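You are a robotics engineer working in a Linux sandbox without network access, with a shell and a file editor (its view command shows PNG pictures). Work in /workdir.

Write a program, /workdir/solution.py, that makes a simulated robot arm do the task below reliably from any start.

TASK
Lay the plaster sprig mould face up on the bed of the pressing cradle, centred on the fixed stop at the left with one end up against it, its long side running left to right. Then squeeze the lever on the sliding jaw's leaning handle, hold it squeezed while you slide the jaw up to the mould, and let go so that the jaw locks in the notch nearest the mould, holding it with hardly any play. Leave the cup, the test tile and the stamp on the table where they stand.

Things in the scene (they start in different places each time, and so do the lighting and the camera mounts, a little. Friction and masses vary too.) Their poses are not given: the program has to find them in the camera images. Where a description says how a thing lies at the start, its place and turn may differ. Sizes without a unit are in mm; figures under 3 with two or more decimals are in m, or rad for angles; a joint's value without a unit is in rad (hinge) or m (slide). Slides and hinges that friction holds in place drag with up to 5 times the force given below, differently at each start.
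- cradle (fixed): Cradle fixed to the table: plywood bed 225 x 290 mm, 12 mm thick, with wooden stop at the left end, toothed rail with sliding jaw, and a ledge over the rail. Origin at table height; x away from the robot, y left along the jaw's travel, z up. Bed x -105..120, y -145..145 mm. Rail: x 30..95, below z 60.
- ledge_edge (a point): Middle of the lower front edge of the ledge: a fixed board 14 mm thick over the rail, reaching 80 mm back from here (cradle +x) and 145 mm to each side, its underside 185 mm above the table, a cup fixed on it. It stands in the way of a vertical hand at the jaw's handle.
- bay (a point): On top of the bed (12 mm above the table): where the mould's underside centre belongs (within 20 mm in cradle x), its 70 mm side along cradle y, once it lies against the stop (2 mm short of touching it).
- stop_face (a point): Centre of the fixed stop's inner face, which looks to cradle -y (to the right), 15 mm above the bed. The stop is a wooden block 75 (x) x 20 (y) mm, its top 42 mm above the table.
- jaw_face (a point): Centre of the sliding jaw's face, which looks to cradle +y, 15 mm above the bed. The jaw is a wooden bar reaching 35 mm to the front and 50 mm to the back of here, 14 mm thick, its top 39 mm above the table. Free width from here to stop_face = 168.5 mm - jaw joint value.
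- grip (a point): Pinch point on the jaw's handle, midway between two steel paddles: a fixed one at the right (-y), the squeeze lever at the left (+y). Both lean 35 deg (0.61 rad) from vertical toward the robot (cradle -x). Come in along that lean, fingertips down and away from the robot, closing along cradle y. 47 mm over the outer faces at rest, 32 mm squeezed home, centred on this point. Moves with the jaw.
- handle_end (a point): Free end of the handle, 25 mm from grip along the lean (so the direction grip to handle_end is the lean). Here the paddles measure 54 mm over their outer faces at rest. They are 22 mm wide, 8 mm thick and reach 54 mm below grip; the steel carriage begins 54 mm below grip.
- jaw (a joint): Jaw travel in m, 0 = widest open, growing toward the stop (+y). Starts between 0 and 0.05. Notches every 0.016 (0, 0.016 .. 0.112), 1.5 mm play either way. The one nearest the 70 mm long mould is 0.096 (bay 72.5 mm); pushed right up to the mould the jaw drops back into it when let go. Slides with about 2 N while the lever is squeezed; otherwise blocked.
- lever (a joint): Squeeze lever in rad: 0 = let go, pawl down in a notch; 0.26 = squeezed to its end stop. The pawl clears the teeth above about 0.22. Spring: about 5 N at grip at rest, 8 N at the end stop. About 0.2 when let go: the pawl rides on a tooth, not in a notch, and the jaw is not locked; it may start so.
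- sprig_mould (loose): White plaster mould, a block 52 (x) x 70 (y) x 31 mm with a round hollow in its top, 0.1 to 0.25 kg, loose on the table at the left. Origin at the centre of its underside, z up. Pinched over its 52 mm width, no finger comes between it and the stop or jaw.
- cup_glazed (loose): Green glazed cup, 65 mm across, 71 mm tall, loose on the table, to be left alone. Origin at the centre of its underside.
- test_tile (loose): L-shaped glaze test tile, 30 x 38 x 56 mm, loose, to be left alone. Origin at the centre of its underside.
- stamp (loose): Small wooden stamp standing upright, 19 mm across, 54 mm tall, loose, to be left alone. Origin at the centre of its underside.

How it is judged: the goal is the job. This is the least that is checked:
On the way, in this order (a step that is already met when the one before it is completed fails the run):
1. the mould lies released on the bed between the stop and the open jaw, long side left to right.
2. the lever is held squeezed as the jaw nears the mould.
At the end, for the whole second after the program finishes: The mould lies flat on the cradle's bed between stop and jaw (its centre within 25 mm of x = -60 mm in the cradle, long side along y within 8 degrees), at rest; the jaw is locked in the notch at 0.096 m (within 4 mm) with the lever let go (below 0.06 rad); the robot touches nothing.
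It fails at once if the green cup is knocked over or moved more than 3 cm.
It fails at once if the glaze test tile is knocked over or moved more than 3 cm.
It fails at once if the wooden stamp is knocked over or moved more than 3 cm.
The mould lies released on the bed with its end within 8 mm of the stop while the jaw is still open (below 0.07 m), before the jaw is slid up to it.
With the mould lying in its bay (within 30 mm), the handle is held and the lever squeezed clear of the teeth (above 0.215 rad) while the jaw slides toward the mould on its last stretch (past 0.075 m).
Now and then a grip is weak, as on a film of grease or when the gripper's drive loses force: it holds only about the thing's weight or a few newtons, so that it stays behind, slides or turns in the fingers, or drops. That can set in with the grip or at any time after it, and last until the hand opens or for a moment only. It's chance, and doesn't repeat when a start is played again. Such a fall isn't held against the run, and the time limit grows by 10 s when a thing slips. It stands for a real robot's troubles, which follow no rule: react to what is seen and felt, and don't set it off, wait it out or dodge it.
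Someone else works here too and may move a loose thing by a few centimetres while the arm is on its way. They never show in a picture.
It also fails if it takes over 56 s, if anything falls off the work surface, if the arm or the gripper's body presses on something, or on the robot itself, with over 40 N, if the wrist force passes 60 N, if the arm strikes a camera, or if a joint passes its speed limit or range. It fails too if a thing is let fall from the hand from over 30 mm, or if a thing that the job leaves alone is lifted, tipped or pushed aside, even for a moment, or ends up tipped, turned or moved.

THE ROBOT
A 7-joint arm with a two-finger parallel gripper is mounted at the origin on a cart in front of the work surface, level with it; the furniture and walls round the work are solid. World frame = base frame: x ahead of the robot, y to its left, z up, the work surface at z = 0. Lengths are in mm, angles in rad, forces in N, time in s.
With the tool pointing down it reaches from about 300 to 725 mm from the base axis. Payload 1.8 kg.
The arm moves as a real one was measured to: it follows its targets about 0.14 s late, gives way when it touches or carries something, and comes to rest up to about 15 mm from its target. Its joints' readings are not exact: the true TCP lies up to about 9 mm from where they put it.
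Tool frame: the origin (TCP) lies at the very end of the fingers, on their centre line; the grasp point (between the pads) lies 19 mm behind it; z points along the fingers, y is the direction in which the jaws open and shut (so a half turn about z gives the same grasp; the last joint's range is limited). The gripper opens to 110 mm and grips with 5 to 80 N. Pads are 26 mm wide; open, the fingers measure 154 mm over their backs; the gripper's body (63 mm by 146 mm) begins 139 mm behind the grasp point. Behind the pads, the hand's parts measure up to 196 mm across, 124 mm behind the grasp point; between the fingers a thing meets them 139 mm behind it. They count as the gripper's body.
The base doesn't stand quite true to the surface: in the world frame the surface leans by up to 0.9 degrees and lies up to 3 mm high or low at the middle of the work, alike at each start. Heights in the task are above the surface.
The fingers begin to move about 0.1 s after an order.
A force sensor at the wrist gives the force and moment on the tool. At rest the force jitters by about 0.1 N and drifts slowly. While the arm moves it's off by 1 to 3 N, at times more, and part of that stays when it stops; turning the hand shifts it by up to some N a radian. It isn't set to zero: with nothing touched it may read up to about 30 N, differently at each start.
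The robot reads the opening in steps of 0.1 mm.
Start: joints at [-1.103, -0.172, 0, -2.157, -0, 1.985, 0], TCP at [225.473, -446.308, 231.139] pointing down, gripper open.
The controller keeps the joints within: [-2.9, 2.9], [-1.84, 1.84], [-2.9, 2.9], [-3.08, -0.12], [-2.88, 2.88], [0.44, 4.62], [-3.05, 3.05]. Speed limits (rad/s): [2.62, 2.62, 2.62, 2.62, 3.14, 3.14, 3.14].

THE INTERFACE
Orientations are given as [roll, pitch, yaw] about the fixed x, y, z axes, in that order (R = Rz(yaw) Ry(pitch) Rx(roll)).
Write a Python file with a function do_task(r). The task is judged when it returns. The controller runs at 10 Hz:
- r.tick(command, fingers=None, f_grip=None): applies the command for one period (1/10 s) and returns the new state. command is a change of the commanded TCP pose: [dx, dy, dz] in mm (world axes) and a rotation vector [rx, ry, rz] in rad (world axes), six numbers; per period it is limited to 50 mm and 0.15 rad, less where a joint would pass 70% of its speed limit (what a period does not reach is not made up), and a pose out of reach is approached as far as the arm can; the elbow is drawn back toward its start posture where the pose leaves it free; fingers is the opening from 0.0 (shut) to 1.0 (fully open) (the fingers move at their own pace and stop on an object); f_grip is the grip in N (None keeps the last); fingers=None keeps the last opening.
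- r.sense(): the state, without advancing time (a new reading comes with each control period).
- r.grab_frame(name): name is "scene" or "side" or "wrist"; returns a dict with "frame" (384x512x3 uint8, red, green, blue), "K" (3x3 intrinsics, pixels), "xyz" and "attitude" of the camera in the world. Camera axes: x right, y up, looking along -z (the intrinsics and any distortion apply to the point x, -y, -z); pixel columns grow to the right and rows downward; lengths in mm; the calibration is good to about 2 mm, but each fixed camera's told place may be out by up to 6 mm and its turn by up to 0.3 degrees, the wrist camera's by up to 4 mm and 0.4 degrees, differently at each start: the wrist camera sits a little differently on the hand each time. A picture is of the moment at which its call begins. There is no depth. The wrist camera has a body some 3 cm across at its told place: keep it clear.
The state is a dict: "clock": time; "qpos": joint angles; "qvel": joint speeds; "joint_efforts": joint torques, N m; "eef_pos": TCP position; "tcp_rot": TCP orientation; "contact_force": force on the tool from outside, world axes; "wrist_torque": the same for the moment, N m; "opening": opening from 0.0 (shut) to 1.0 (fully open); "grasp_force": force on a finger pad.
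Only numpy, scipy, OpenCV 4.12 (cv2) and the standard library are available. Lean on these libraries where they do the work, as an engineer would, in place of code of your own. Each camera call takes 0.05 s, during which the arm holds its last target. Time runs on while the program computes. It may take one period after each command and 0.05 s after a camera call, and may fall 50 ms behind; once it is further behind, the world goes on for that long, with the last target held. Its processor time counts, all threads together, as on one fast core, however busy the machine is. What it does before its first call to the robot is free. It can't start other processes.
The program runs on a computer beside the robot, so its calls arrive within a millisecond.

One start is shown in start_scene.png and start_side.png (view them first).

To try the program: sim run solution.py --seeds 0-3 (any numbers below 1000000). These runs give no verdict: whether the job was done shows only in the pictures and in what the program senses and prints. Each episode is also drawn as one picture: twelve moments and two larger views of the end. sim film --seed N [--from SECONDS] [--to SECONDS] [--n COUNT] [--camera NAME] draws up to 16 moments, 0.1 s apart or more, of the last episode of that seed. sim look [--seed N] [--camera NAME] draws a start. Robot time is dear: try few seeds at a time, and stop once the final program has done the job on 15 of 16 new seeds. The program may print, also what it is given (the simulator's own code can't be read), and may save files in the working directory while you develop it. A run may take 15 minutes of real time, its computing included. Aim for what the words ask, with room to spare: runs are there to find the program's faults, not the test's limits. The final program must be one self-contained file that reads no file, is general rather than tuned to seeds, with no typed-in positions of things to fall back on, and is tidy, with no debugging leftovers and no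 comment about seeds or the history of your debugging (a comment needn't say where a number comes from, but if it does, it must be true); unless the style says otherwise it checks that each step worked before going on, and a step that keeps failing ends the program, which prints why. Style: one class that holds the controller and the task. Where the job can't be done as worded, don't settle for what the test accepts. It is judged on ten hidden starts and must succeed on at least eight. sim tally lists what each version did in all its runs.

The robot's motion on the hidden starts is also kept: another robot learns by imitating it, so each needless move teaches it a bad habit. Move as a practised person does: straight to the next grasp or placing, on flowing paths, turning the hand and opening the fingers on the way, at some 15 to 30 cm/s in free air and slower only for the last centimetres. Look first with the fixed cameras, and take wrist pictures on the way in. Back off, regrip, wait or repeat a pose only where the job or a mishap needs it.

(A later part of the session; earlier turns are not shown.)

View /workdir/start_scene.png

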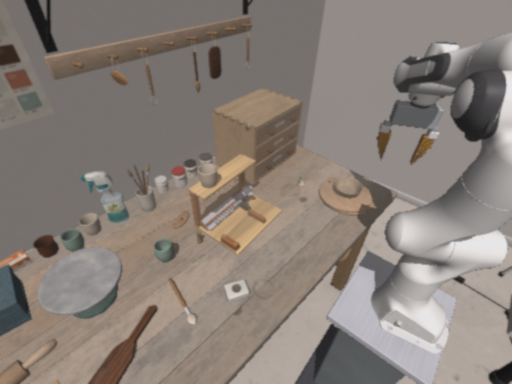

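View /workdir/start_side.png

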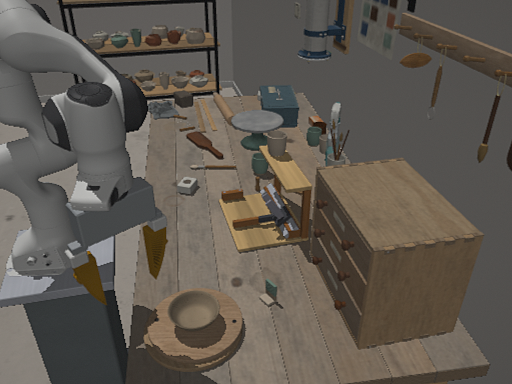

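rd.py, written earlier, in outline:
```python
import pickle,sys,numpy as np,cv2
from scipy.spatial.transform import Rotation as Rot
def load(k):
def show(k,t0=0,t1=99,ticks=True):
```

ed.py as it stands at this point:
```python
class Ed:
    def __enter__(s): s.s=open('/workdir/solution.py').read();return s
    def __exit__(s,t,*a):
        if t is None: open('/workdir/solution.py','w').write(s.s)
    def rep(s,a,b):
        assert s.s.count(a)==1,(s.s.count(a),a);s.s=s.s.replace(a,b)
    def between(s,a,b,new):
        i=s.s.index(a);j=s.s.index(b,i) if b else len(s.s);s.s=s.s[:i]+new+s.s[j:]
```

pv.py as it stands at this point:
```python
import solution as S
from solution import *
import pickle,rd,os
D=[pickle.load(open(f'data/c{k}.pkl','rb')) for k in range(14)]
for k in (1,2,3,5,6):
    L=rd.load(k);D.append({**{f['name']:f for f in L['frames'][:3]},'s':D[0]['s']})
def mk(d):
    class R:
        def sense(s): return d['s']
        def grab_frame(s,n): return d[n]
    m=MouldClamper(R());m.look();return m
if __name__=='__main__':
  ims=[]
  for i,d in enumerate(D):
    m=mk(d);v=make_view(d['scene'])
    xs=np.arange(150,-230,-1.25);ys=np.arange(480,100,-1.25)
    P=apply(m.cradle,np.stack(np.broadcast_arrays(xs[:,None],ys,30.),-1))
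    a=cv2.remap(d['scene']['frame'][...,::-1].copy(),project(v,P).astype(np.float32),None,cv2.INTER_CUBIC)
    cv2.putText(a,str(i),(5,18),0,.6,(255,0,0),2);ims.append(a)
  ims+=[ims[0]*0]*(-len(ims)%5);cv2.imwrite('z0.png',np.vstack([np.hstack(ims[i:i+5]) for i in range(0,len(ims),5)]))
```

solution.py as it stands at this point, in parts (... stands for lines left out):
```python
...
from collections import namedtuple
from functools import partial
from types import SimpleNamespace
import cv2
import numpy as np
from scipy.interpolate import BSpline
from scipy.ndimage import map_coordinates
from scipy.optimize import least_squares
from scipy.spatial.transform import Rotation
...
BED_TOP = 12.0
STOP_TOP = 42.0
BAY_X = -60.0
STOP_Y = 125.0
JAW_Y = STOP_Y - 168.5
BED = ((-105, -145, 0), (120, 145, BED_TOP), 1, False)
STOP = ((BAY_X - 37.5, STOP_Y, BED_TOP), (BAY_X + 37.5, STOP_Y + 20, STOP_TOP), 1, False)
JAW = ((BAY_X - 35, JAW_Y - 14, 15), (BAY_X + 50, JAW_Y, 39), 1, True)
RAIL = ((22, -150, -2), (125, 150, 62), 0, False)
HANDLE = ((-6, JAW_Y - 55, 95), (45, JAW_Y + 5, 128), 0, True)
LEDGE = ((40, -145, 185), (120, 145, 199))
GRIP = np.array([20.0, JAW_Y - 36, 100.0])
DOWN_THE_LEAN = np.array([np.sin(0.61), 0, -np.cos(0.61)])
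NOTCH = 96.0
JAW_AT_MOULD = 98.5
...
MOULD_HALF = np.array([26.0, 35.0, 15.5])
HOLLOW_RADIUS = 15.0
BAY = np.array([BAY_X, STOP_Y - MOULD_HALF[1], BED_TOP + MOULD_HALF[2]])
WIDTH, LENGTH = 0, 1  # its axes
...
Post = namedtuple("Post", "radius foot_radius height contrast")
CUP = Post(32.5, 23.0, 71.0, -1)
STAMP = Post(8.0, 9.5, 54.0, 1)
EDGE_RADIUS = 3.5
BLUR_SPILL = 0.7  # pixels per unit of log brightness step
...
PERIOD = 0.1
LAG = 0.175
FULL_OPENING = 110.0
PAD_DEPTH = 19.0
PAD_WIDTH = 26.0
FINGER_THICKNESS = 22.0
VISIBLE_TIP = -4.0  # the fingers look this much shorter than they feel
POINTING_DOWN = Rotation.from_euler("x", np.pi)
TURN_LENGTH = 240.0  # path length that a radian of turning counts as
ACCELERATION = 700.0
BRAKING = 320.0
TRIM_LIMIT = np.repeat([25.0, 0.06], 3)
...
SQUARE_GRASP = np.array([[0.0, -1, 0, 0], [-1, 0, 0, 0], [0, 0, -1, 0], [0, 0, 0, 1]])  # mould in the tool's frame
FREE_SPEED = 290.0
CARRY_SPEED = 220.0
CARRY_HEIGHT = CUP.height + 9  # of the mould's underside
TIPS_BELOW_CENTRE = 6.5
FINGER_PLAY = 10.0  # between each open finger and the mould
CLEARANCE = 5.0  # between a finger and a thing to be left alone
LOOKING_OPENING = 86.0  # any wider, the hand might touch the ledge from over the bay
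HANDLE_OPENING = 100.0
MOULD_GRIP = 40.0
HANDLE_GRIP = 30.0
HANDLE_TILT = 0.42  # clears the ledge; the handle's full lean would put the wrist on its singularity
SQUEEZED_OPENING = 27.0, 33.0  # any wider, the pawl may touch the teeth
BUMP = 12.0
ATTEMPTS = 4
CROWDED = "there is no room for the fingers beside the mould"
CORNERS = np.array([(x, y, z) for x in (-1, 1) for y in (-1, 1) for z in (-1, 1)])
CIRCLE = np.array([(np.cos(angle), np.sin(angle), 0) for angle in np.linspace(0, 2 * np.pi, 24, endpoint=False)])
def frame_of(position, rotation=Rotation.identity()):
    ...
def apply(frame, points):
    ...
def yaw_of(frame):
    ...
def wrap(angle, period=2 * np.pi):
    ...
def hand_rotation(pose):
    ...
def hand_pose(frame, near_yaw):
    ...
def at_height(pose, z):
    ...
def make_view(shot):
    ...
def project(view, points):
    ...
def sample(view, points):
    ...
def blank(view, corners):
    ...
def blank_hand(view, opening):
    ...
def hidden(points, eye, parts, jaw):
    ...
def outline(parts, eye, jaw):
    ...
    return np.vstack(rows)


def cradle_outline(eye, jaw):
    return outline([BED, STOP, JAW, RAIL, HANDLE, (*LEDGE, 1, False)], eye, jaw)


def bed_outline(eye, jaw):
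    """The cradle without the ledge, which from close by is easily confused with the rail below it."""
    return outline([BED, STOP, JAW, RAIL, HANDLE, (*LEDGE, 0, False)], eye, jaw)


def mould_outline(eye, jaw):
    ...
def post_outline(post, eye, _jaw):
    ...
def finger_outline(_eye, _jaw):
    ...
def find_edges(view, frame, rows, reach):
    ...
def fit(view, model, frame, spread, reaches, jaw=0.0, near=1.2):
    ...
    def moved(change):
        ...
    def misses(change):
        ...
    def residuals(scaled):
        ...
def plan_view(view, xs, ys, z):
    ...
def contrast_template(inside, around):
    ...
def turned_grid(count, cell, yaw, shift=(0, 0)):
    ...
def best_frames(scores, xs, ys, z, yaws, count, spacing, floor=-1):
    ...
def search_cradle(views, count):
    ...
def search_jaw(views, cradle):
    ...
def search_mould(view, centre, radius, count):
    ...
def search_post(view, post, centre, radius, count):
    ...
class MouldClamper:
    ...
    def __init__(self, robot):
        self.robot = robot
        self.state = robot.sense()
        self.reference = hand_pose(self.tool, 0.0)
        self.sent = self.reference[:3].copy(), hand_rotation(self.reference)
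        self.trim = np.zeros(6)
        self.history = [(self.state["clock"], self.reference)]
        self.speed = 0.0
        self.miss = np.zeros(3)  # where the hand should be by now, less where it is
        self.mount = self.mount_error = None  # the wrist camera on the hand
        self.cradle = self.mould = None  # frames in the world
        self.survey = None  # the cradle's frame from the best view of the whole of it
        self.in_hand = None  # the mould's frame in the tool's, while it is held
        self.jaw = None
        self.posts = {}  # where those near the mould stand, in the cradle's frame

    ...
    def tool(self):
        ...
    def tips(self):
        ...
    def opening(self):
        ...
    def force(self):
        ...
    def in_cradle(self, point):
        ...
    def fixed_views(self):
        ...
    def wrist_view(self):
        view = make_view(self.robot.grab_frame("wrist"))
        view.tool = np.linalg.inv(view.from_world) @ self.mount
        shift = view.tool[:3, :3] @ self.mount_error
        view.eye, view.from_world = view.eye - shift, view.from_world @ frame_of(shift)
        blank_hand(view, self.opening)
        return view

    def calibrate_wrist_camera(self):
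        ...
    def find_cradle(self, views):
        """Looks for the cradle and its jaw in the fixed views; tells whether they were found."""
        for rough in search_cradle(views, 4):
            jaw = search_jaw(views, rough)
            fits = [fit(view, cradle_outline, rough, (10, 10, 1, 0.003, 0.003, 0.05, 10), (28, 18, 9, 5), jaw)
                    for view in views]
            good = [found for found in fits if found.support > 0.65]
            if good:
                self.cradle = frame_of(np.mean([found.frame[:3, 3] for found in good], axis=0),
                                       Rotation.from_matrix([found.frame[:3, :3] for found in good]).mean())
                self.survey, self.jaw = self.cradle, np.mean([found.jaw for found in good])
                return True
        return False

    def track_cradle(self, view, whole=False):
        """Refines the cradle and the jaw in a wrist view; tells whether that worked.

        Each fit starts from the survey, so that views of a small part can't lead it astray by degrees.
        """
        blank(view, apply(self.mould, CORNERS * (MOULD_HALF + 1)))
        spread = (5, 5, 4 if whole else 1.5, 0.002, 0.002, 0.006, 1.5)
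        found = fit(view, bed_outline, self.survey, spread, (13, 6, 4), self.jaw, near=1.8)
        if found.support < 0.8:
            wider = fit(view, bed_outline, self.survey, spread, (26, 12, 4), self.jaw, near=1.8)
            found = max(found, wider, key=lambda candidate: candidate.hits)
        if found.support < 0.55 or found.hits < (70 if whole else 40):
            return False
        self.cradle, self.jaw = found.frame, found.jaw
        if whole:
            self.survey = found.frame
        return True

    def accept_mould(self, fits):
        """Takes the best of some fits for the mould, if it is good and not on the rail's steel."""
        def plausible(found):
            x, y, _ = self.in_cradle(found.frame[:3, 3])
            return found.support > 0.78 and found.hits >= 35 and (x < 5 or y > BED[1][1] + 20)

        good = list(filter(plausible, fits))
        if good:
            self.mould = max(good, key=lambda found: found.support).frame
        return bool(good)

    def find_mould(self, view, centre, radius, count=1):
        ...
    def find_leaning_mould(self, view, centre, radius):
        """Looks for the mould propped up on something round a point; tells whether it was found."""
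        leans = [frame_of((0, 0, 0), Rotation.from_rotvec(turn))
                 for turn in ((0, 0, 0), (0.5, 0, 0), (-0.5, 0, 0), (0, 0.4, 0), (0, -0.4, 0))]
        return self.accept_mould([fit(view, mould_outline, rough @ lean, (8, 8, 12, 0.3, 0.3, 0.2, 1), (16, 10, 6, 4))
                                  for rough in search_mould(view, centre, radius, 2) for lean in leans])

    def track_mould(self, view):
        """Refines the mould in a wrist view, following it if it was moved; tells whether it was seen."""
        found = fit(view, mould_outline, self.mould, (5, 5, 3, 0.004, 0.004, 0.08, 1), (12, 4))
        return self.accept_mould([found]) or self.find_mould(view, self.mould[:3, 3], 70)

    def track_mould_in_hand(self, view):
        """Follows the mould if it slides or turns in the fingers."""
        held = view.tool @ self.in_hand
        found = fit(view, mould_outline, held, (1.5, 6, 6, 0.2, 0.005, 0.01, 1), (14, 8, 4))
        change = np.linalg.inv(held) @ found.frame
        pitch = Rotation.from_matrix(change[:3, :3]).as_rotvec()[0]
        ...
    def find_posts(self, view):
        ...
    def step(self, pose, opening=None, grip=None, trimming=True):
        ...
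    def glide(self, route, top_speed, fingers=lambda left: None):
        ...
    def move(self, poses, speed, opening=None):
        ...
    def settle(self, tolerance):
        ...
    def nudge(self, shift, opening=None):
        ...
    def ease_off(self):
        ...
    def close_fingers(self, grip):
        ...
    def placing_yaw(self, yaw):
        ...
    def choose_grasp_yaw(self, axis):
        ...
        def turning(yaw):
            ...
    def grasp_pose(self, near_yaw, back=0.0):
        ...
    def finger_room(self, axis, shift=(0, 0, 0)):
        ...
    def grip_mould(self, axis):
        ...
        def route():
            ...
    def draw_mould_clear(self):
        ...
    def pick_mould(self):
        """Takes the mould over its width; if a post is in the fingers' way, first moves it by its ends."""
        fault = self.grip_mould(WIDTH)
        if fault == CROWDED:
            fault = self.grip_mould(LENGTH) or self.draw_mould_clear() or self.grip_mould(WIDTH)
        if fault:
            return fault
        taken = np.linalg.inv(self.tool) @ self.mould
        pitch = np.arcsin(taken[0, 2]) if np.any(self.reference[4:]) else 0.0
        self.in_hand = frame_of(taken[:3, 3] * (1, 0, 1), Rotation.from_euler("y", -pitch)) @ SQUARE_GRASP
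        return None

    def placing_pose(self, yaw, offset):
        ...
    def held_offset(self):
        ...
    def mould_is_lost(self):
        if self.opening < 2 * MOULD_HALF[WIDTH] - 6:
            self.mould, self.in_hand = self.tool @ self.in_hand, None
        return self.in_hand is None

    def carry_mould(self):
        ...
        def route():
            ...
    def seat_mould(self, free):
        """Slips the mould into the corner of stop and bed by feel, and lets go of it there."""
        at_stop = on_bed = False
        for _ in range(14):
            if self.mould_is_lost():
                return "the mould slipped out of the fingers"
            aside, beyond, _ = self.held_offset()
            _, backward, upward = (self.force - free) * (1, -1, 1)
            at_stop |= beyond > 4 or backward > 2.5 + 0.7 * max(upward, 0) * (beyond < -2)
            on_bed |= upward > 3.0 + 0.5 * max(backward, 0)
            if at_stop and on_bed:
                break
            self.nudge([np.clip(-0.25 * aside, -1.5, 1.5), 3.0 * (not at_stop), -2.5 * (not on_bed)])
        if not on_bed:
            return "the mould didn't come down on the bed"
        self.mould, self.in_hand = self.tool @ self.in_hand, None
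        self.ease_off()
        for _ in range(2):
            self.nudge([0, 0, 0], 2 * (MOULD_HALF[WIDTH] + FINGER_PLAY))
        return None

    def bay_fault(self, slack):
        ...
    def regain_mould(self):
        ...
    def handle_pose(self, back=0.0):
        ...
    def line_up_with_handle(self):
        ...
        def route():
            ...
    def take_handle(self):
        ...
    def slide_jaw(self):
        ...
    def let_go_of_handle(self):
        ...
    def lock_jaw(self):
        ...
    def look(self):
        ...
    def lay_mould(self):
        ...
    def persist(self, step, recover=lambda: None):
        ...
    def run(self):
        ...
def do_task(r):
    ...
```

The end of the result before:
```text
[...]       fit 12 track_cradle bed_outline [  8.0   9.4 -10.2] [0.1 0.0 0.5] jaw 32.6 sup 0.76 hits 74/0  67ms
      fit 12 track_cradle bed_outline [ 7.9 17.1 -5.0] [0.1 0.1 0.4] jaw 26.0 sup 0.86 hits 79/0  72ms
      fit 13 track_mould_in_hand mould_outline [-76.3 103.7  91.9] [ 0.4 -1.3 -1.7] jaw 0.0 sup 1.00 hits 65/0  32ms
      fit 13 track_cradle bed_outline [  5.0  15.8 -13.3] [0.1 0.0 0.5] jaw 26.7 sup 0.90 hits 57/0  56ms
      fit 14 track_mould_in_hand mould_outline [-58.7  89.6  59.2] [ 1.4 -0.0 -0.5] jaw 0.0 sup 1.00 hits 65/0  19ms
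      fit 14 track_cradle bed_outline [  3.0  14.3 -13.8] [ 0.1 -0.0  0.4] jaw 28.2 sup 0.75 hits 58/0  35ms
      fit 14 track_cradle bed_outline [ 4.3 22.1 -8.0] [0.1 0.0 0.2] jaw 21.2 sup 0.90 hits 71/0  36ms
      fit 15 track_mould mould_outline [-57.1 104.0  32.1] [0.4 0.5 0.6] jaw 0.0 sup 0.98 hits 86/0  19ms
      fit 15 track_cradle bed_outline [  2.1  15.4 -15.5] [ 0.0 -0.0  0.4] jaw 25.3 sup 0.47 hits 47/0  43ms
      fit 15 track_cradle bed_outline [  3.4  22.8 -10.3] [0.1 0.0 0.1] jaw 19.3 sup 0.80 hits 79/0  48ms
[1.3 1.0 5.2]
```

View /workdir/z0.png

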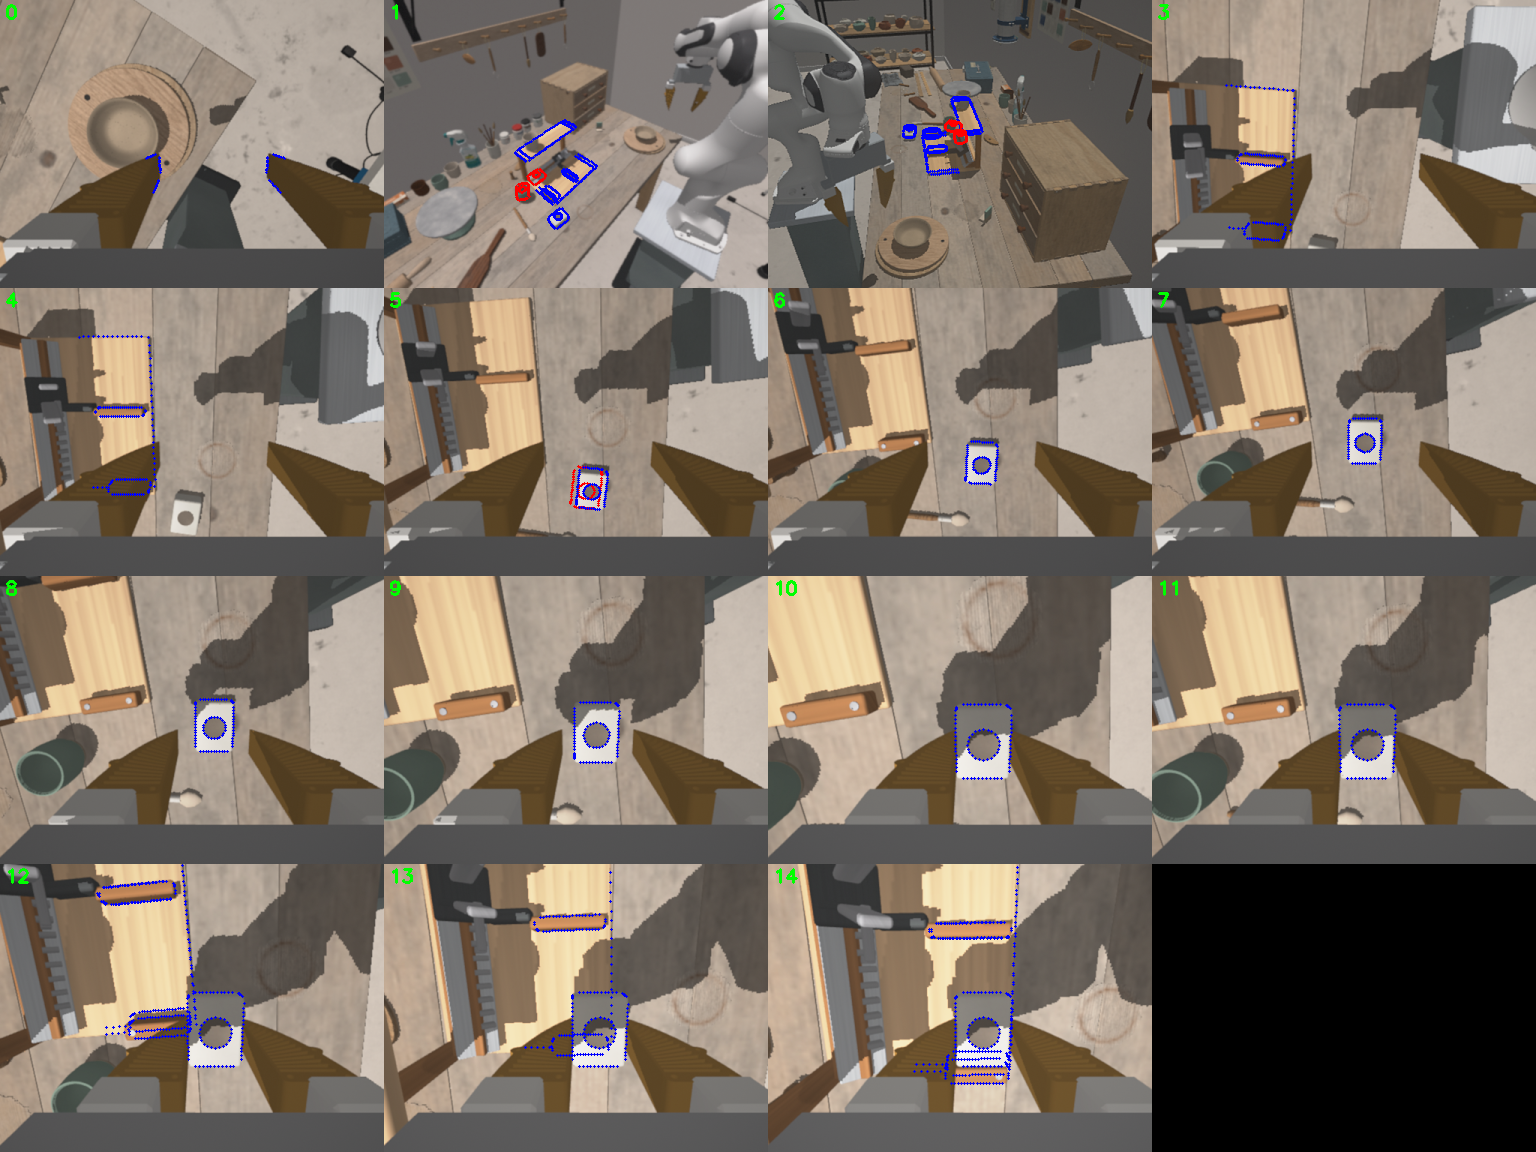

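```bash
cd /workdir && cat > cz.py <<'E'
import rd,numpy as np,solution as S
for k in (0,1,2,3,5,6,7,8,9,10,11):
    L=rd.load(k);T=L['ticks'];F=L['fits'];C0=T[0]['cradle'];Ci=np.linalg.inv(C0)
    fx=[f for f in F if f['tick']==0 and f['model']=='cradle_outline'][-2:]
    print('r%d fixed'%k,[(np.round((Ci@f['frame'])[:2,3],0).tolist(),round(float(f['jaw'])),round(float(f['support']),2)) for f in fx])
    pk=[i for i,t in enumerate(T) if 'close_fingers' in t['who']][0]
    se=[t for t in T if 'seat' in t['who'] and t['in_hand'] is None]
    hd=[t for t in T if 'take_handle' in t['who']]
    print('    whole',(Ci@T[pk]['cradle'])[:3,3],'mould z %.1f'%((Ci@T[pk]['mould'])[2,3]-15.5),'seated',(Ci@se[0]['mould'])[:3,3]-S.BAY if se else None,'at seat',(Ci@se[0]['cradle'])[:3,3] if se else None,'handle',(Ci@hd[0]['cradle'])[:3,3] if hd else None,'jaw %.1f'%(hd[0]['jaw'] if hd else 0))
E
python3 cz.py
```

```text
r0 fixed [([0.0, 0.0], 36, 0.82)]
    whole [9.9 5.9 4.2] mould z -0.2 seated None at seat None handle None jaw 0.0
r1 fixed [([-0.0, 0.0], -2, 0.84)]
    whole [0.7 4.8 9.3] mould z 11.3 seated [-3.8  4.9  9.1] at seat [0.7 4.8 9.3] handle [-0.4  4.8 10.4] jaw -1.1
r2 fixed [([0.0, 0.0], 31, 0.75)]
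    whole [ 5.8 -7.3  2.8] mould z 0.9 seated [-1.1 -3.7  2.1] at seat [ 3.8 -7.5  2.6] handle [ 4.5 -8.1  6.5] jaw 30.8
r3 fixed [([-0.0, 0.0], 14, 0.86)]
    whole [ 0.9  0.9 11.9] mould z 8.4 seated [-2.4  0.4  8.0] at seat [ 1.8  1.5 11.2] handle [-0.6  0.2 12.0] jaw 14.6
r5 fixed [([-0.0, 0.0], 14, 0.74)]
    whole [13.1  4.3  2.9] mould z 1.1 seated [13.2  7.1  1.6] at seat [10.9  6.6  1.9] handle [10.4  4.9  5.4] jaw 15.5
r6 fixed [([0.0, -0.0], 6, 0.83)]
    whole [6.3 1.5 4.7] mould z -3.2 seated [ 8.6  0.6 -0.1] at seat [ 5.8 -0.8 -2.0] handle [ 6.8 -2.2  2.1] jaw 6.9
r7 fixed [([-3.0, 3.0], 32, 0.84), ([3.0, -3.0], 32, 0.83)]
    whole [ 0.0  0.0 -0.0] mould z -0.7 seated [6.9 5.9 2.1] at seat [ 7.4 12.4 -7.2] handle None jaw 0.0
r8 fixed [([-2.0, 6.0], 31, 0.8), ([2.0, -6.0], 28, 0.85)]
    whole [6.8 2.0 6.7] mould z 3.7 seated [9.5 4.0 4.2] at seat [ 5.1  2.3 -0.5] handle [4.9 2.4 6.0] jaw 30.7
r9 fixed [([-3.0, 3.0], 32, 0.83), ([3.0, -3.0], 32, 0.83)]
    whole [11.1  7.7  7.9] mould z 0.8 seated [7.5 5.0 4.1] at seat [10.2  3.7  5.6] handle [8.8 3.7 6.7] jaw 32.9
r10 fixed [([-2.0, 7.0], 30, 0.81), ([2.0, -7.0], 29, 0.86)]
    whole [6.5 3.2 7.3] mould z 5.0 seated [5.0 0.4 4.4] at seat [7.0 1.2 6.4] handle [5.3 1.6 7.0] jaw 30.6
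r11 fixed [([-1.0, 12.0], 30, 0.87), ([1.0, -12.0], 60, 0.77)]
    whole [ 12.0   9.4 -14.7] mould z 2.6 seated [ 1.9 13.3  3.9] at seat [ 4.3 22.1 -8.0] handle None jaw 0.0
```

```bash
cd /workdir && cp solution.py v12.py && cat > e5.py <<'E'
from ed import Ed
with Ed() as e:
    e.rep('''            good = [found for found in fits if found.support > 0.65]
            if good:
''','''            best = max(fits, key=lambda found: found.support)
            good = [found for found in fits if found.support > 0.65 and abs(found.jaw - best.jaw) < 8
                    and np.linalg.norm(found.frame[:3, 3] - best.frame[:3, 3]) < 18]
            if good:
''')
    e.rep('''        spread = (5, 5, 4 if whole else 1.5, 0.002, 0.002, 0.006, 1.5)
''','''        spread = (5, 5, 2 if whole else 1.0, 0.002, 0.002, 0.006, 4 if whole else 2)
''')
    e.rep('''    def accept_mould(self, fits):
''','''    def level_cradle(self):
        """Takes the table's height from the mould if that lies on it: no other thing is seen from so close."""
        _, y, z = apply(np.linalg.inv(self.survey), self.mould[:3, 3])
        if y > BED[1][1] + MOULD_HALF[LENGTH]:
            self.cradle = self.survey = self.survey @ frame_of((0, 0, z - MOULD_HALF[2]))

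    def accept_mould(self, fits):
''')
    e.rep('''        taken = np.linalg.inv(self.tool) @ self.mould
''','''        self.level_cradle()
        taken = np.linalg.inv(self.tool) @ self.mould
''')
E
python3 e5.py; cat > rp.py <<'E'
import rd,numpy as np,sys,importlib
from types import SimpleNamespace as NS
S=importlib.import_module(sys.argv[1])
pert=[(0,0,0),(0,-10,12),(0,8,-10),(8,0,0)]
for k in (1,2,3,5,6,9,10,11):
  L=rd.load(k);T=L['ticks'];F=L['fits'];Fr=L['frames']
  for dx,dy,dj in pert:
    m=S.MouldClamper.__new__(S.MouldClamper);m.mount,m.mount_error=T[0]['mount'],T[0]['mount_error']
    assert m.find_cradle([S.make_view(f) for f in Fr[1:3]])
    C0=m.cradle;Ci=np.linalg.inv(C0);m.cradle=m.survey=C0@S.frame_of((dx,dy,0));m.jaw+=dj
    pk=[i for i,t in enumerate(T) if 'close_fingers' in t['who']][1 if k!=10 else 4];lev=False;out='';bay=[]
    se=[i for i,t in enumerate(T) if 'seat' in t['who']][-1]
    hd=([i for i,t in enumerate(T) if 'take_handle' in t['who']]+[len(T)])[0]
    for j,f in enumerate(Fr):
        fs=[g for g in F if g['n']-1==j]
        if not any(g['model']=='bed_outline' for g in fs) or f['tick']>hd: continue
        i=f['tick'];m.state=T[i-1];m.mould=T[min(i,len(T)-1)]['mould'];m.robot=NS(grab_frame=lambda n:f)
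        mf=[g for g in fs if g['who']=='track_mould' and g['support']>.78]
        if mf: m.mould=mf[0]['frame']
        if i>pk and not lev and hasattr(m,'level_cradle'):
            keep=m.mould;m.mould=T[pk]['mould'];m.level_cradle();m.mould=keep;lev=True
        ok=m.track_cradle(m.wrist_view(),whole=i<pk)
        if i<se: last=(Ci@m.cradle)[:3,3]
        if mf and i>se: bay.append(np.round(m.in_cradle(m.mould[:3,3])-S.BAY).astype(int).tolist()+['' if ok else 'x'])
    print('r%d'%k,(dx,dy,dj),'seated-est',(Ci@T[se]['mould'])[:3,3]-S.BAY-last,'bay',*bay,'end',(Ci@m.cradle)[:3,3],'jaw %.1f'%m.jaw)
E
python3 rp.py solution > a.txt & python3 rp.py v12 > b.txt; wait; cat a.txt; echo; cat b.txt
```

```text
r1 (0, 0, 0) seated-est [-4.9 -1.0 -1.2] bay [-5, -1, -1, ''] [-5, 0, -2, ''] [-5, 0, -1, ''] end [1.4 5.4 5.6] jaw -0.9
r1 (0, -10, 12) seated-est [-5.0 -1.0 -1.1] bay [-5, -1, -1, ''] [-5, 0, -2, ''] [-5, 0, -1, ''] end [1.4 5.4 5.6] jaw -0.9
r1 (0, 8, -10) seated-est [-5.0 -1.0 -1.2] bay [-5, -1, -1, ''] [-5, 0, -2, ''] [-5, 0, -1, ''] end [1.4 5.4 5.6] jaw -0.9
r1 (8, 0, 0) seated-est [-5.0 -1.0 -1.1] bay [-5, -1, -1, ''] [-5, 0, -2, ''] [-5, 0, -1, ''] end [1.4 5.4 5.6] jaw -0.9
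r2 (0, 0, 0) seated-est [-5.0  4.7  0.2] bay [-5, -2, 2, ''] [-5, 3, 2, ''] end [ 6.1 -5.7  0.7] jaw 29.6
r2 (0, -10, 12) seated-est [-5.0  5.2  0.3] bay [-5, -2, 2, ''] [-5, 3, 2, ''] end [ 6.1 -5.9  0.8] jaw 29.9
r2 (0, 8, -10) seated-est [-4.9  3.9  0.2] bay [-5, -2, 2, ''] [-5, 3, 2, ''] end [ 6.1 -6.0  0.9] jaw 30.0
r2 (8, 0, 0) seated-est [-5.0  4.8  0.2] bay [-5, -2, 2, ''] [-5, 3, 2, ''] end [ 6.1 -6.4  0.9] jaw 30.4
r3 (0, 0, 0) seated-est [-4.4 -1.1 -1.8] bay [-4, -1, -1, ''] [-4, 0, 0, ''] end [2.2 1.5 4.9] jaw 14.1
r3 (0, -10, 12) seated-est [-4.4 -1.1 -1.5] bay [-4, -1, -1, ''] [-4, 0, 0, ''] end [2.2 1.5 4.8] jaw 14.1
r3 (0, 8, -10) seated-est [-4.4 -1.1 -1.6] bay [-4, -1, -1, ''] [-4, 0, 0, ''] end [2.2 1.5 4.9] jaw 14.1
r3 (8, 0, 0) seated-est [-4.4 -1.1 -1.8] bay [-4, -1, -1, ''] [-4, 0, 0, ''] end [2.2 1.5 4.9] jaw 14.1
r5 (0, 0, 0) seated-est [ 1.9  0.4 -1.1] bay [1, 0, -1, ''] [2, 2, -1, ''] end [8.0 5.0 4.8] jaw 15.4
r5 (0, -10, 12) seated-est [ 2.0  0.3 -0.5] bay [1, -1, -1, ''] [3, 2, -1, ''] end [7.8 4.8 3.9] jaw 15.7
r5 (0, 8, -10) seated-est [ 1.9  0.5 -1.4] bay [1, 0, -1, ''] [2, 2, -2, ''] end [8.0 5.0 5.1] jaw 15.4
r5 (8, 0, 0) seated-est [ 1.9  0.4 -0.9] bay [1, 0, -1, ''] [2, 2, -1, ''] end [8.0 5.0 4.6] jaw 15.4
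r6 (0, 0, 0) seated-est [3.0 1.9 3.1] bay [3, -4, 4, ''] [4, 2, 6, ''] [3, 1, 7, ''] end [ 7.3 -2.5  0.3] jaw 7.0
r6 (0, -10, 12) seated-est [3.0 2.3 3.2] bay [3, -4, 4, ''] [4, 2, 6, ''] [3, 1, 7, ''] end [ 7.3 -2.5  0.3] jaw 7.0
r6 (0, 8, -10) seated-est [3.0 1.1 3.1] bay [3, -4, 4, ''] [4, 2, 6, ''] [3, 1, 7, ''] end [ 7.3 -2.5  0.4] jaw 6.9
r6 (8, 0, 0) seated-est [3.0 1.8 3.1] bay [3, -4, 4, ''] [4, 2, 6, ''] [3, 1, 7, ''] end [ 7.3 -2.5  0.3] jaw 7.0
r9 (0, 0, 0) seated-est [-1.4 -2.5  3.9] bay [0, -4, 5, ''] [-1, 3, 3, ''] end [7.5 2.1 0.5] jaw 34.8
r9 (0, -10, 12) seated-est [-1.4 -2.1  4.0] bay [0, -4, 5, ''] [-1, 3, 3, ''] end [7.5 2.1 0.5] jaw 34.8
r9 (0, 8, -10) seated-est [-1.4 -2.4  3.9] bay [0, -4, 5, ''] [-1, 3, 3, ''] end [7.5 2.1 0.5] jaw 34.8
r9 (8, 0, 0) seated-est [-1.4 -2.3  4.0] bay [0, -4, 5, ''] [-1, 3, 3, ''] end [7.5 2.1 0.5] jaw 34.8
r10 (0, 0, 0) seated-est [-2.4 -0.9  0.1] bay [-2, -1, -1, ''] [-2, -1, 0, ''] end [5.1 1.8 6.0] jaw 30.4
r10 (0, -10, 12) seated-est [-2.4 -0.9  0.1] bay [-2, -1, -1, ''] [-2, -1, 0, ''] end [5.1 1.8 6.0] jaw 30.5
r10 (0, 8, -10) seated-est [-2.4 -0.9  0.0] bay [-2, -1, -1, ''] [-2, -1, 0, ''] end [5.2 1.8 6.0] jaw 30.4
r10 (8, 0, 0) seated-est [-2.4 -0.9  0.1] bay [-2, -1, -1, ''] [-2, -1, 0, ''] end [5.1 1.8 6.0] jaw 30.4
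r11 (0, 0, 0) seated-est [-4.7 -2.2  0.5] bay [-4, -1, 1, ''] end [7.5 4.1 2.8] jaw 29.0
r11 (0, -10, 12) seated-est [-4.8 -2.2  0.5] bay [-4, -1, 1, ''] end [7.5 4.1 2.8] jaw 29.0
r11 (0, 8, -10) seated-est [-4.7 -2.2  0.5] bay [-4, -1, 1, ''] end [7.5 4.1 2.8] jaw 29.0
r11 (8, 0, 0) seated-est [-4.8 -2.2  0.5] bay [-4, -1, 1, ''] end [7.5 4.1 2.8] jaw 29.0

r1 (0, 0, 0) seated-est [-4.9 -1.1 -1.6] bay [-5, -1, 0, ''] [-5, 0, -2, ''] [-5, 0, -1, ''] end [1.4 5.4 5.8] jaw -0.9
r1 (0, -10, 12) seated-est [-4.8 -1.1 -2.1] bay [-5, -1, -1, ''] [-5, 0, -3, ''] [-5, 0, -1, ''] end [1.4 5.3 5.8] jaw -0.8
r1 (0, 8, -10) seated-est [-5.0 -1.0 -1.0] bay [-5, -1, 0, ''] [-5, 0, -2, ''] [-5, 0, -1, ''] end [1.4 5.4 5.7] jaw -0.9
r1 (8, 0, 0) seated-est [-4.9 -1.1 -1.6] bay [-5, -1, 0, ''] [-5, 0, -2, ''] [-5, 0, -1, ''] end [1.4 5.4 5.8] jaw -0.9
r2 (0, 0, 0) seated-est [-5.4  2.5 -2.8] bay [-5, -1, 0, ''] [-6, 1, -3, ''] end [ 7.1 -7.0  4.9] jaw 30.7
r2 (0, -10, 12) seated-est [-2.9 11.1  9.2] bay [-5, -2, 3, ''] [-3, 5, 9, ''] end [  4.1 -11.3  -9.7] jaw 35.4
r2 (0, 8, -10) seated-est [-5.5  1.0 -3.5] bay [-5, -1, -1, ''] [-6, 1, -5, ''] end [ 7.2 -7.0  5.2] jaw 30.5
r2 (8, 0, 0) seated-est [-5.4  2.5 -2.8] bay [-5, -1, 0, ''] [-6, 1, -3, ''] end [ 7.1 -7.0  4.9] jaw 30.7
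r3 (0, 0, 0) seated-est [-4.1 -1.4 -5.2] bay [-4, -1, -4, ''] [-4, 0, -3, ''] end [2.5 1.1 6.5] jaw 14.5
r3 (0, -10, 12) seated-est [-4.0 -1.4 -5.6] bay [-4, -2, -5, ''] [-4, 1, -4, ''] end [2.5 1.0 6.6] jaw 14.6
r3 (0, 8, -10) seated-est [-4.1 -1.3 -4.7] bay [-4, -1, -4, ''] [-4, 0, -3, ''] end [2.4 1.2 6.4] jaw 14.4
r3 (8, 0, 0) seated-est [-4.1 -1.4 -5.2] bay [-4, -2, -4, ''] [-4, 0, -3, ''] end [2.5 1.1 6.5] jaw 14.5
r5 (0, 0, 0) seated-est [ 1.7  1.4 -3.7] bay [1, 1, -4, ''] [2, 1, -5, ''] end [8.3 5.0 6.4] jaw 15.3
r5 (0, -10, 12) seated-est [2.9 0.1 6.3] bay [2, -2, 2, ''] [4, 4, 6, ''] end [ 5.7  1.6 -6.8] jaw 19.2
r5 (0, 8, -10) seated-est [ 1.5  1.3 -5.1] bay [1, 1, -4, ''] [1, 1, -6, ''] end [8.3 5.1 6.7] jaw 15.2
r5 (8, 0, 0) seated-est [ 1.7  1.4 -3.5] bay [1, 1, -3, ''] [2, 1, -5, ''] end [8.3 5.0 6.3] jaw 15.3
r6 (0, 0, 0) seated-est [ 2.2 -0.2 -1.2] bay [3, -2, 0, ''] [3, 0, -1, ''] [2, -1, -1, ''] end [ 7.8 -2.4  3.2] jaw 6.8
r6 (0, -10, 12) seated-est [ 2.3  2.0 -0.9] bay [3, -2, 0, ''] [3, 0, -1, ''] [2, 0, -1, ''] end [ 7.8 -2.4  3.1] jaw 6.9
r6 (0, 8, -10) seated-est [ 2.2 -2.7 -0.8] bay [3, -2, 1, ''] [3, 0, -1, ''] [2, -1, -1, ''] end [ 7.8 -2.4  3.1] jaw 6.8
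r6 (8, 0, 0) seated-est [ 2.2 -0.2 -1.2] bay [3, -2, 0, ''] [3, 0, -1, ''] [2, -1, -1, ''] end [ 7.8 -2.4  3.2] jaw 6.8
r9 (0, 0, 0) seated-est [-2.7  1.3 -1.5] bay [-1, -1, 1, ''] [-3, 2, -4, ''] end [8.8 3.7 6.7] jaw 32.9
r9 (0, -10, 12) seated-est [-2.5  1.8 -0.5] bay [-1, -1, 2, ''] [-2, 2, -2, ''] end [8.5 3.7 6.1] jaw 33.0
r9 (0, 8, -10) seated-est [-2.6  1.3 -1.0] bay [-1, -2, 2, ''] [-2, 2, -3, ''] end [8.6 3.8 6.4] jaw 32.8
r9 (8, 0, 0) seated-est [-2.7  1.5 -1.4] bay [-1, -1, 1, ''] [-2, 2, -3, ''] end [8.7 3.7 6.7] jaw 32.9
r10 (0, 0, 0) seated-est [-2.0 -0.9 -2.0] bay [-2, -1, -3, ''] [-2, 0, -2, ''] end [5.3 1.6 7.0] jaw 30.6
r10 (0, -10, 12) seated-est [-2.0 -0.9 -2.1] bay [-1, -1, -3, ''] [-2, 0, -2, ''] end [5.3 1.6 7.0] jaw 30.7
r10 (0, 8, -10) seated-est [-2.0 -0.8 -2.0] bay [-2, -1, -3, ''] [-2, 0, -2, ''] end [5.4 1.7 7.0] jaw 30.5
r10 (8, 0, 0) seated-est [-2.0 -0.9 -2.0] bay [-2, -1, -3, ''] [-2, 0, -2, ''] end [5.3 1.6 7.0] jaw 30.6
r11 (0, 0, 0) seated-est [-2.4 -8.8 11.8] bay [0, -9, 15, ''] end [  3.4  22.8 -10.3] jaw 19.3
r11 (0, -10, 12) seated-est [-5.1 24.4  1.3] bay [-4, 25, 1, ''] end [  7.0 -10.9   3.5] jaw 55.5
r11 (0, 8, -10) seated-est [-5.1 -2.7  1.0] bay [-3, -2, 2, ''] end [ 6.8 16.1  3.0] jaw 28.6
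r11 (8, 0, 0) seated-est [-2.3 -9.0 12.3] bay [0, -9, 15, ''] end [  3.2  23.1 -10.7] jaw 18.9
```

```bash
cd /workdir && cat > e6.py <<'E'
from ed import Ed
with Ed() as e:
    e.between('    def level_cradle','    def accept_mould','''    def level_cradle(self, floor, limit):
        """Corrects the cradle's height, which its own pictures tell poorly, from the mould lying on a floor."""
        error = apply(np.linalg.inv(self.survey), self.mould[:3, 3])[2] - MOULD_HALF[2] - floor
        if abs(error) < limit:
            self.cradle = self.survey = self.survey @ frame_of((0, 0, error))

''')
    e.rep('''        self.level_cradle()
''','''        if self.in_cradle(self.mould[:3, 3])[1] > BED[1][1] + MOULD_HALF[LENGTH]:
            self.level_cradle(0, 20)
''')
    e.rep('''        self.mould, self.in_hand = self.tool @ self.in_hand, None
        self.ease_off()
''','''        self.mould, self.in_hand = self.tool @ self.in_hand, None
        self.level_cradle(BED_TOP, 8)
        self.ease_off()
''')
    e.rep('self.cradle = self.survey = self.survey @ frame_of((0, 0, error))','''self.survey = self.survey @ frame_of((0, 0, error))
            self.cradle = self.cradle @ frame_of((0, 0, self.survey[2, 3] - self.cradle[2, 3]))''')
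E
python3 e6.py; sed -i 's/m.level_cradle();m.mould=keep;lev=True/m.level_cradle(0,20);m.mould=keep;lev=True\n        if i>se and lev is True:\n            keep=m.mould;m.mould=T[se]["mould"];m.level_cradle(12,8);m.mould=keep;lev=2/; s/^pert=.*/pert=[(0,0,0),(0,-10,12)]/' rp.py; python3 rp.py solution; python3 - <<'E'
from pv import *
import rd
D+= [{**{f['name']:f for f in rd.load(11)['frames'][:3]},'s':D[0]['s']}]
_f=S.fit;log=[]
def f(*a,**k):
    r=_f(*a,**k)
    if a[1] is S.cradle_outline: log.append(r)
    return r
S.fit=f
for d in D:
    log.clear();m=mk(d);print([('%.2f'%r.support,'%.0f'%r.jaw,np.round(m.in_cradle(r.frame[:3,3])[:2]).tolist()) for r in log])
E
```

```text
r1 (0, 0, 0) seated-est [-4.9 -1.0 -1.2] bay [-5, -1, -1, ''] [-5, 0, -2, ''] [-5, 0, 0, ''] end [1.3 5.4 5.4] jaw -0.9
r1 (0, -10, 12) seated-est [-5.0 -1.0 -1.1] bay [-5, -1, 0, ''] [-5, 0, -2, ''] [-5, 0, 0, ''] end [1.3 5.4 5.4] jaw -0.9
r2 (0, 0, 0) seated-est [-5.0  4.7  0.2] bay [-5, -2, 1, ''] [-5, 3, 1, ''] end [ 6.3 -6.1  1.8] jaw 30.0
r2 (0, -10, 12) seated-est [-5.0  5.2  0.3] bay [-5, -2, 1, ''] [-5, 3, 1, ''] end [ 6.3 -6.1  1.8] jaw 30.0
r3 (0, 0, 0) seated-est [-4.4 -1.1 -1.8] bay [-4, -1, -1, ''] [-4, -1, 1, ''] end [2.1 1.6 4.7] jaw 14.0
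r3 (0, -10, 12) seated-est [-4.4 -1.1 -1.5] bay [-4, -1, -1, ''] [-4, -1, 1, ''] end [2.2 1.5 4.7] jaw 14.1
r5 (0, 0, 0) seated-est [ 2.1 -0.1  0.6] bay [1, -1, 0, ''] [3, 2, 0, ''] end [7.7 4.6 3.4] jaw 15.9
r5 (0, -10, 12) seated-est [ 2.1 -0.0  0.6] bay [1, -1, 0, ''] [3, 2, 0, ''] end [7.7 4.5 3.4] jaw 15.9
r6 (0, 0, 0) seated-est [3.0 1.9 3.1] bay [3, -3, 2, ''] [4, 1, 3, ''] [3, 1, 3, ''] end [ 7.6 -2.4  2.0] jaw 6.9
r6 (0, -10, 12) seated-est [3.0 2.3 3.2] bay [3, -3, 2, ''] [4, 1, 3, ''] [3, 1, 3, ''] end [ 7.6 -2.4  1.9] jaw 6.9
r9 (0, 0, 0) seated-est [-1.4 -2.5  3.9] bay [-1, -2, 3, ''] [-2, 3, 0, ''] end [8.2 3.6 4.6] jaw 33.2
r9 (0, -10, 12) seated-est [-1.4 -2.1  4.0] bay [-1, -2, 3, ''] [-2, 2, 0, ''] end [8.2 3.6 4.5] jaw 33.2
r10 (0, 0, 0) seated-est [-2.4 -0.9  0.1] bay [-2, -1, -1, ''] [-2, -1, 0, ''] end [5.1 1.8 6.0] jaw 30.4
r10 (0, -10, 12) seated-est [-2.4 -0.9  0.1] bay [-2, -1, -1, ''] [-2, -1, 0, ''] end [5.1 1.8 6.0] jaw 30.5
r11 (0, 0, 0) seated-est [-4.7 -2.2  0.5] bay [-4, -1, 0, ''] end [7.7 3.6 3.9] jaw 29.7
r11 (0, -10, 12) seated-est [-4.8 -2.2  0.5] bay [-4, -1, 0, ''] end [7.7 3.6 3.8] jaw 29.7
[('0.84', '33', [-2.0, 2.0]), ('0.84', '37', [2.0, -2.0])]
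[('0.85', '15', [0.0, 7.0]), ('0.87', '13', [-0.0, -7.0])]
[('0.86', '6', [-2.0, -1.0]), ('0.84', '5', [2.0, 1.0])]
[('0.87', '-0', [1.0, 1.0]), ('0.89', '1', [-1.0, -1.0])]
[('0.69', '25', [3.0, 6.0]), ('0.80', '30', [-3.0, -6.0])]
[('0.88', '13', [0.0, 0.0]), ('0.85', '15', [-10.0, -15.0])]
[('0.83', '32', [-3.0, 3.0]), ('0.83', '32', [3.0, -3.0])]
[('0.81', '30', [-2.0, 7.0]), ('0.85', '29', [2.0, -7.0])]
[('0.73', '46', [-0.0, -3.0]), ('0.88', '47', [0.0, 3.0])]
[('0.86', '14', [-2.0, 3.0]), ('0.88', '14', [2.0, -3.0])]
[('0.72', '33', [5.0, 5.0]), ('0.81', '33', [-5.0, -5.0])]
[('0.81', '17', [-1.0, 3.0]), ('0.89', '16', [1.0, -3.0])]
[('0.67', '17', [-4.0, 4.0]), ('0.87', '20', [4.0, -4.0])]
[('0.84', '30', [1.0, 2.0]), ('0.90', '31', [-1.0, -2.0])]
[('0.82', '-4', [0.0, 6.0]), ('0.86', '-1', [-0.0, -6.0])]
[('0.82', '31', [-4.0, 2.0]), ('0.84', '30', [4.0, -2.0])]
[('0.85', '14', [0.0, 7.0]), ('0.87', '13', [-0.0, -7.0])]
[('0.87', '14', [4.0, 0.0]), ('0.86', '15', [-4.0, -0.0])]
[('0.85', '6', [-2.0, -1.0]), ('0.84', '5', [2.0, 1.0])]
[('0.87', '30', [-0.0, 0.0]), ('0.77', '60', [1.0, -23.0])]
```

```bash
cd /workdir && sed -i 's/best.frame\[:3, 3\]) < 18\]/best.frame[:3, 3]) < 22]/' solution.py && awk 'length>120' solution.py; cat > ends.py <<'E'
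import sys,glob,cv2,numpy as np,os
ims=[]
for s in sys.argv[1:]:
    f=max(glob.glob(f'pics/film_*_{s}.png'),key=os.path.getmtime);a=cv2.imread(f)[675:]
    w=cv2.resize(a[130:430,130:430],None,fx=1.28,fy=1.28,interpolation=cv2.INTER_CUBIC);cv2.putText(w,s,(5,25),0,.8,(255,0,0),2)
    ims.append(np.vstack([w,cv2.resize(a[110:350,800:1040],(384,384),interpolation=cv2.INTER_CUBIC)]))
ims+=[ims[0]*0]*(-len(ims)%4);cv2.imwrite('z0.png',np.vstack([np.hstack(ims[i:i+4]) for i in range(0,len(ims),4)]))
E
sim run solution.py --seeds 104-107 | grep -v drawn; python3 ends.py 104 105 106 107 100 101 103
```

View /workdir/z0.png

```text
seed 104: ran (16.07 s, 0.07 s of it while the program computed)
  peaks (forces smoothed over 0.04 s; joint_speed as a share of its limit): {'wrist_N': 10.32, 'joint_speed': 0.35}
  printed:
    The mould is clamped.
seed 105: ran (17.37 s, 0.07 s of it while the program computed)
  peaks (forces smoothed over 0.04 s; joint_speed as a share of its limit): {'wrist_N': 11.69, 'joint_speed': 0.4}; upsets: ['sprig_mould was moved 29 mm at 3.1 s']
  printed:
    Trying again: the pawl didn't drop into a notch.
    The mould is clamped.
seed 106: ran (15.41 s, 0.06 s of it while the program computed)
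  peaks (forces smoothed over 0.04 s; joint_speed as a share of its limit): {'wrist_N': 12.04, 'joint_speed': 0.45}
  printed:
    The mould is clamped.
seed 107: ran (15.08 s, 0.13 s of it while the program computed)
  peaks (forces smoothed over 0.04 s; joint_speed as a share of its limit): {'wrist_N': 14.86, 'joint_speed': 0.48}
  printed:
    The mould is clamped.
4 run
```

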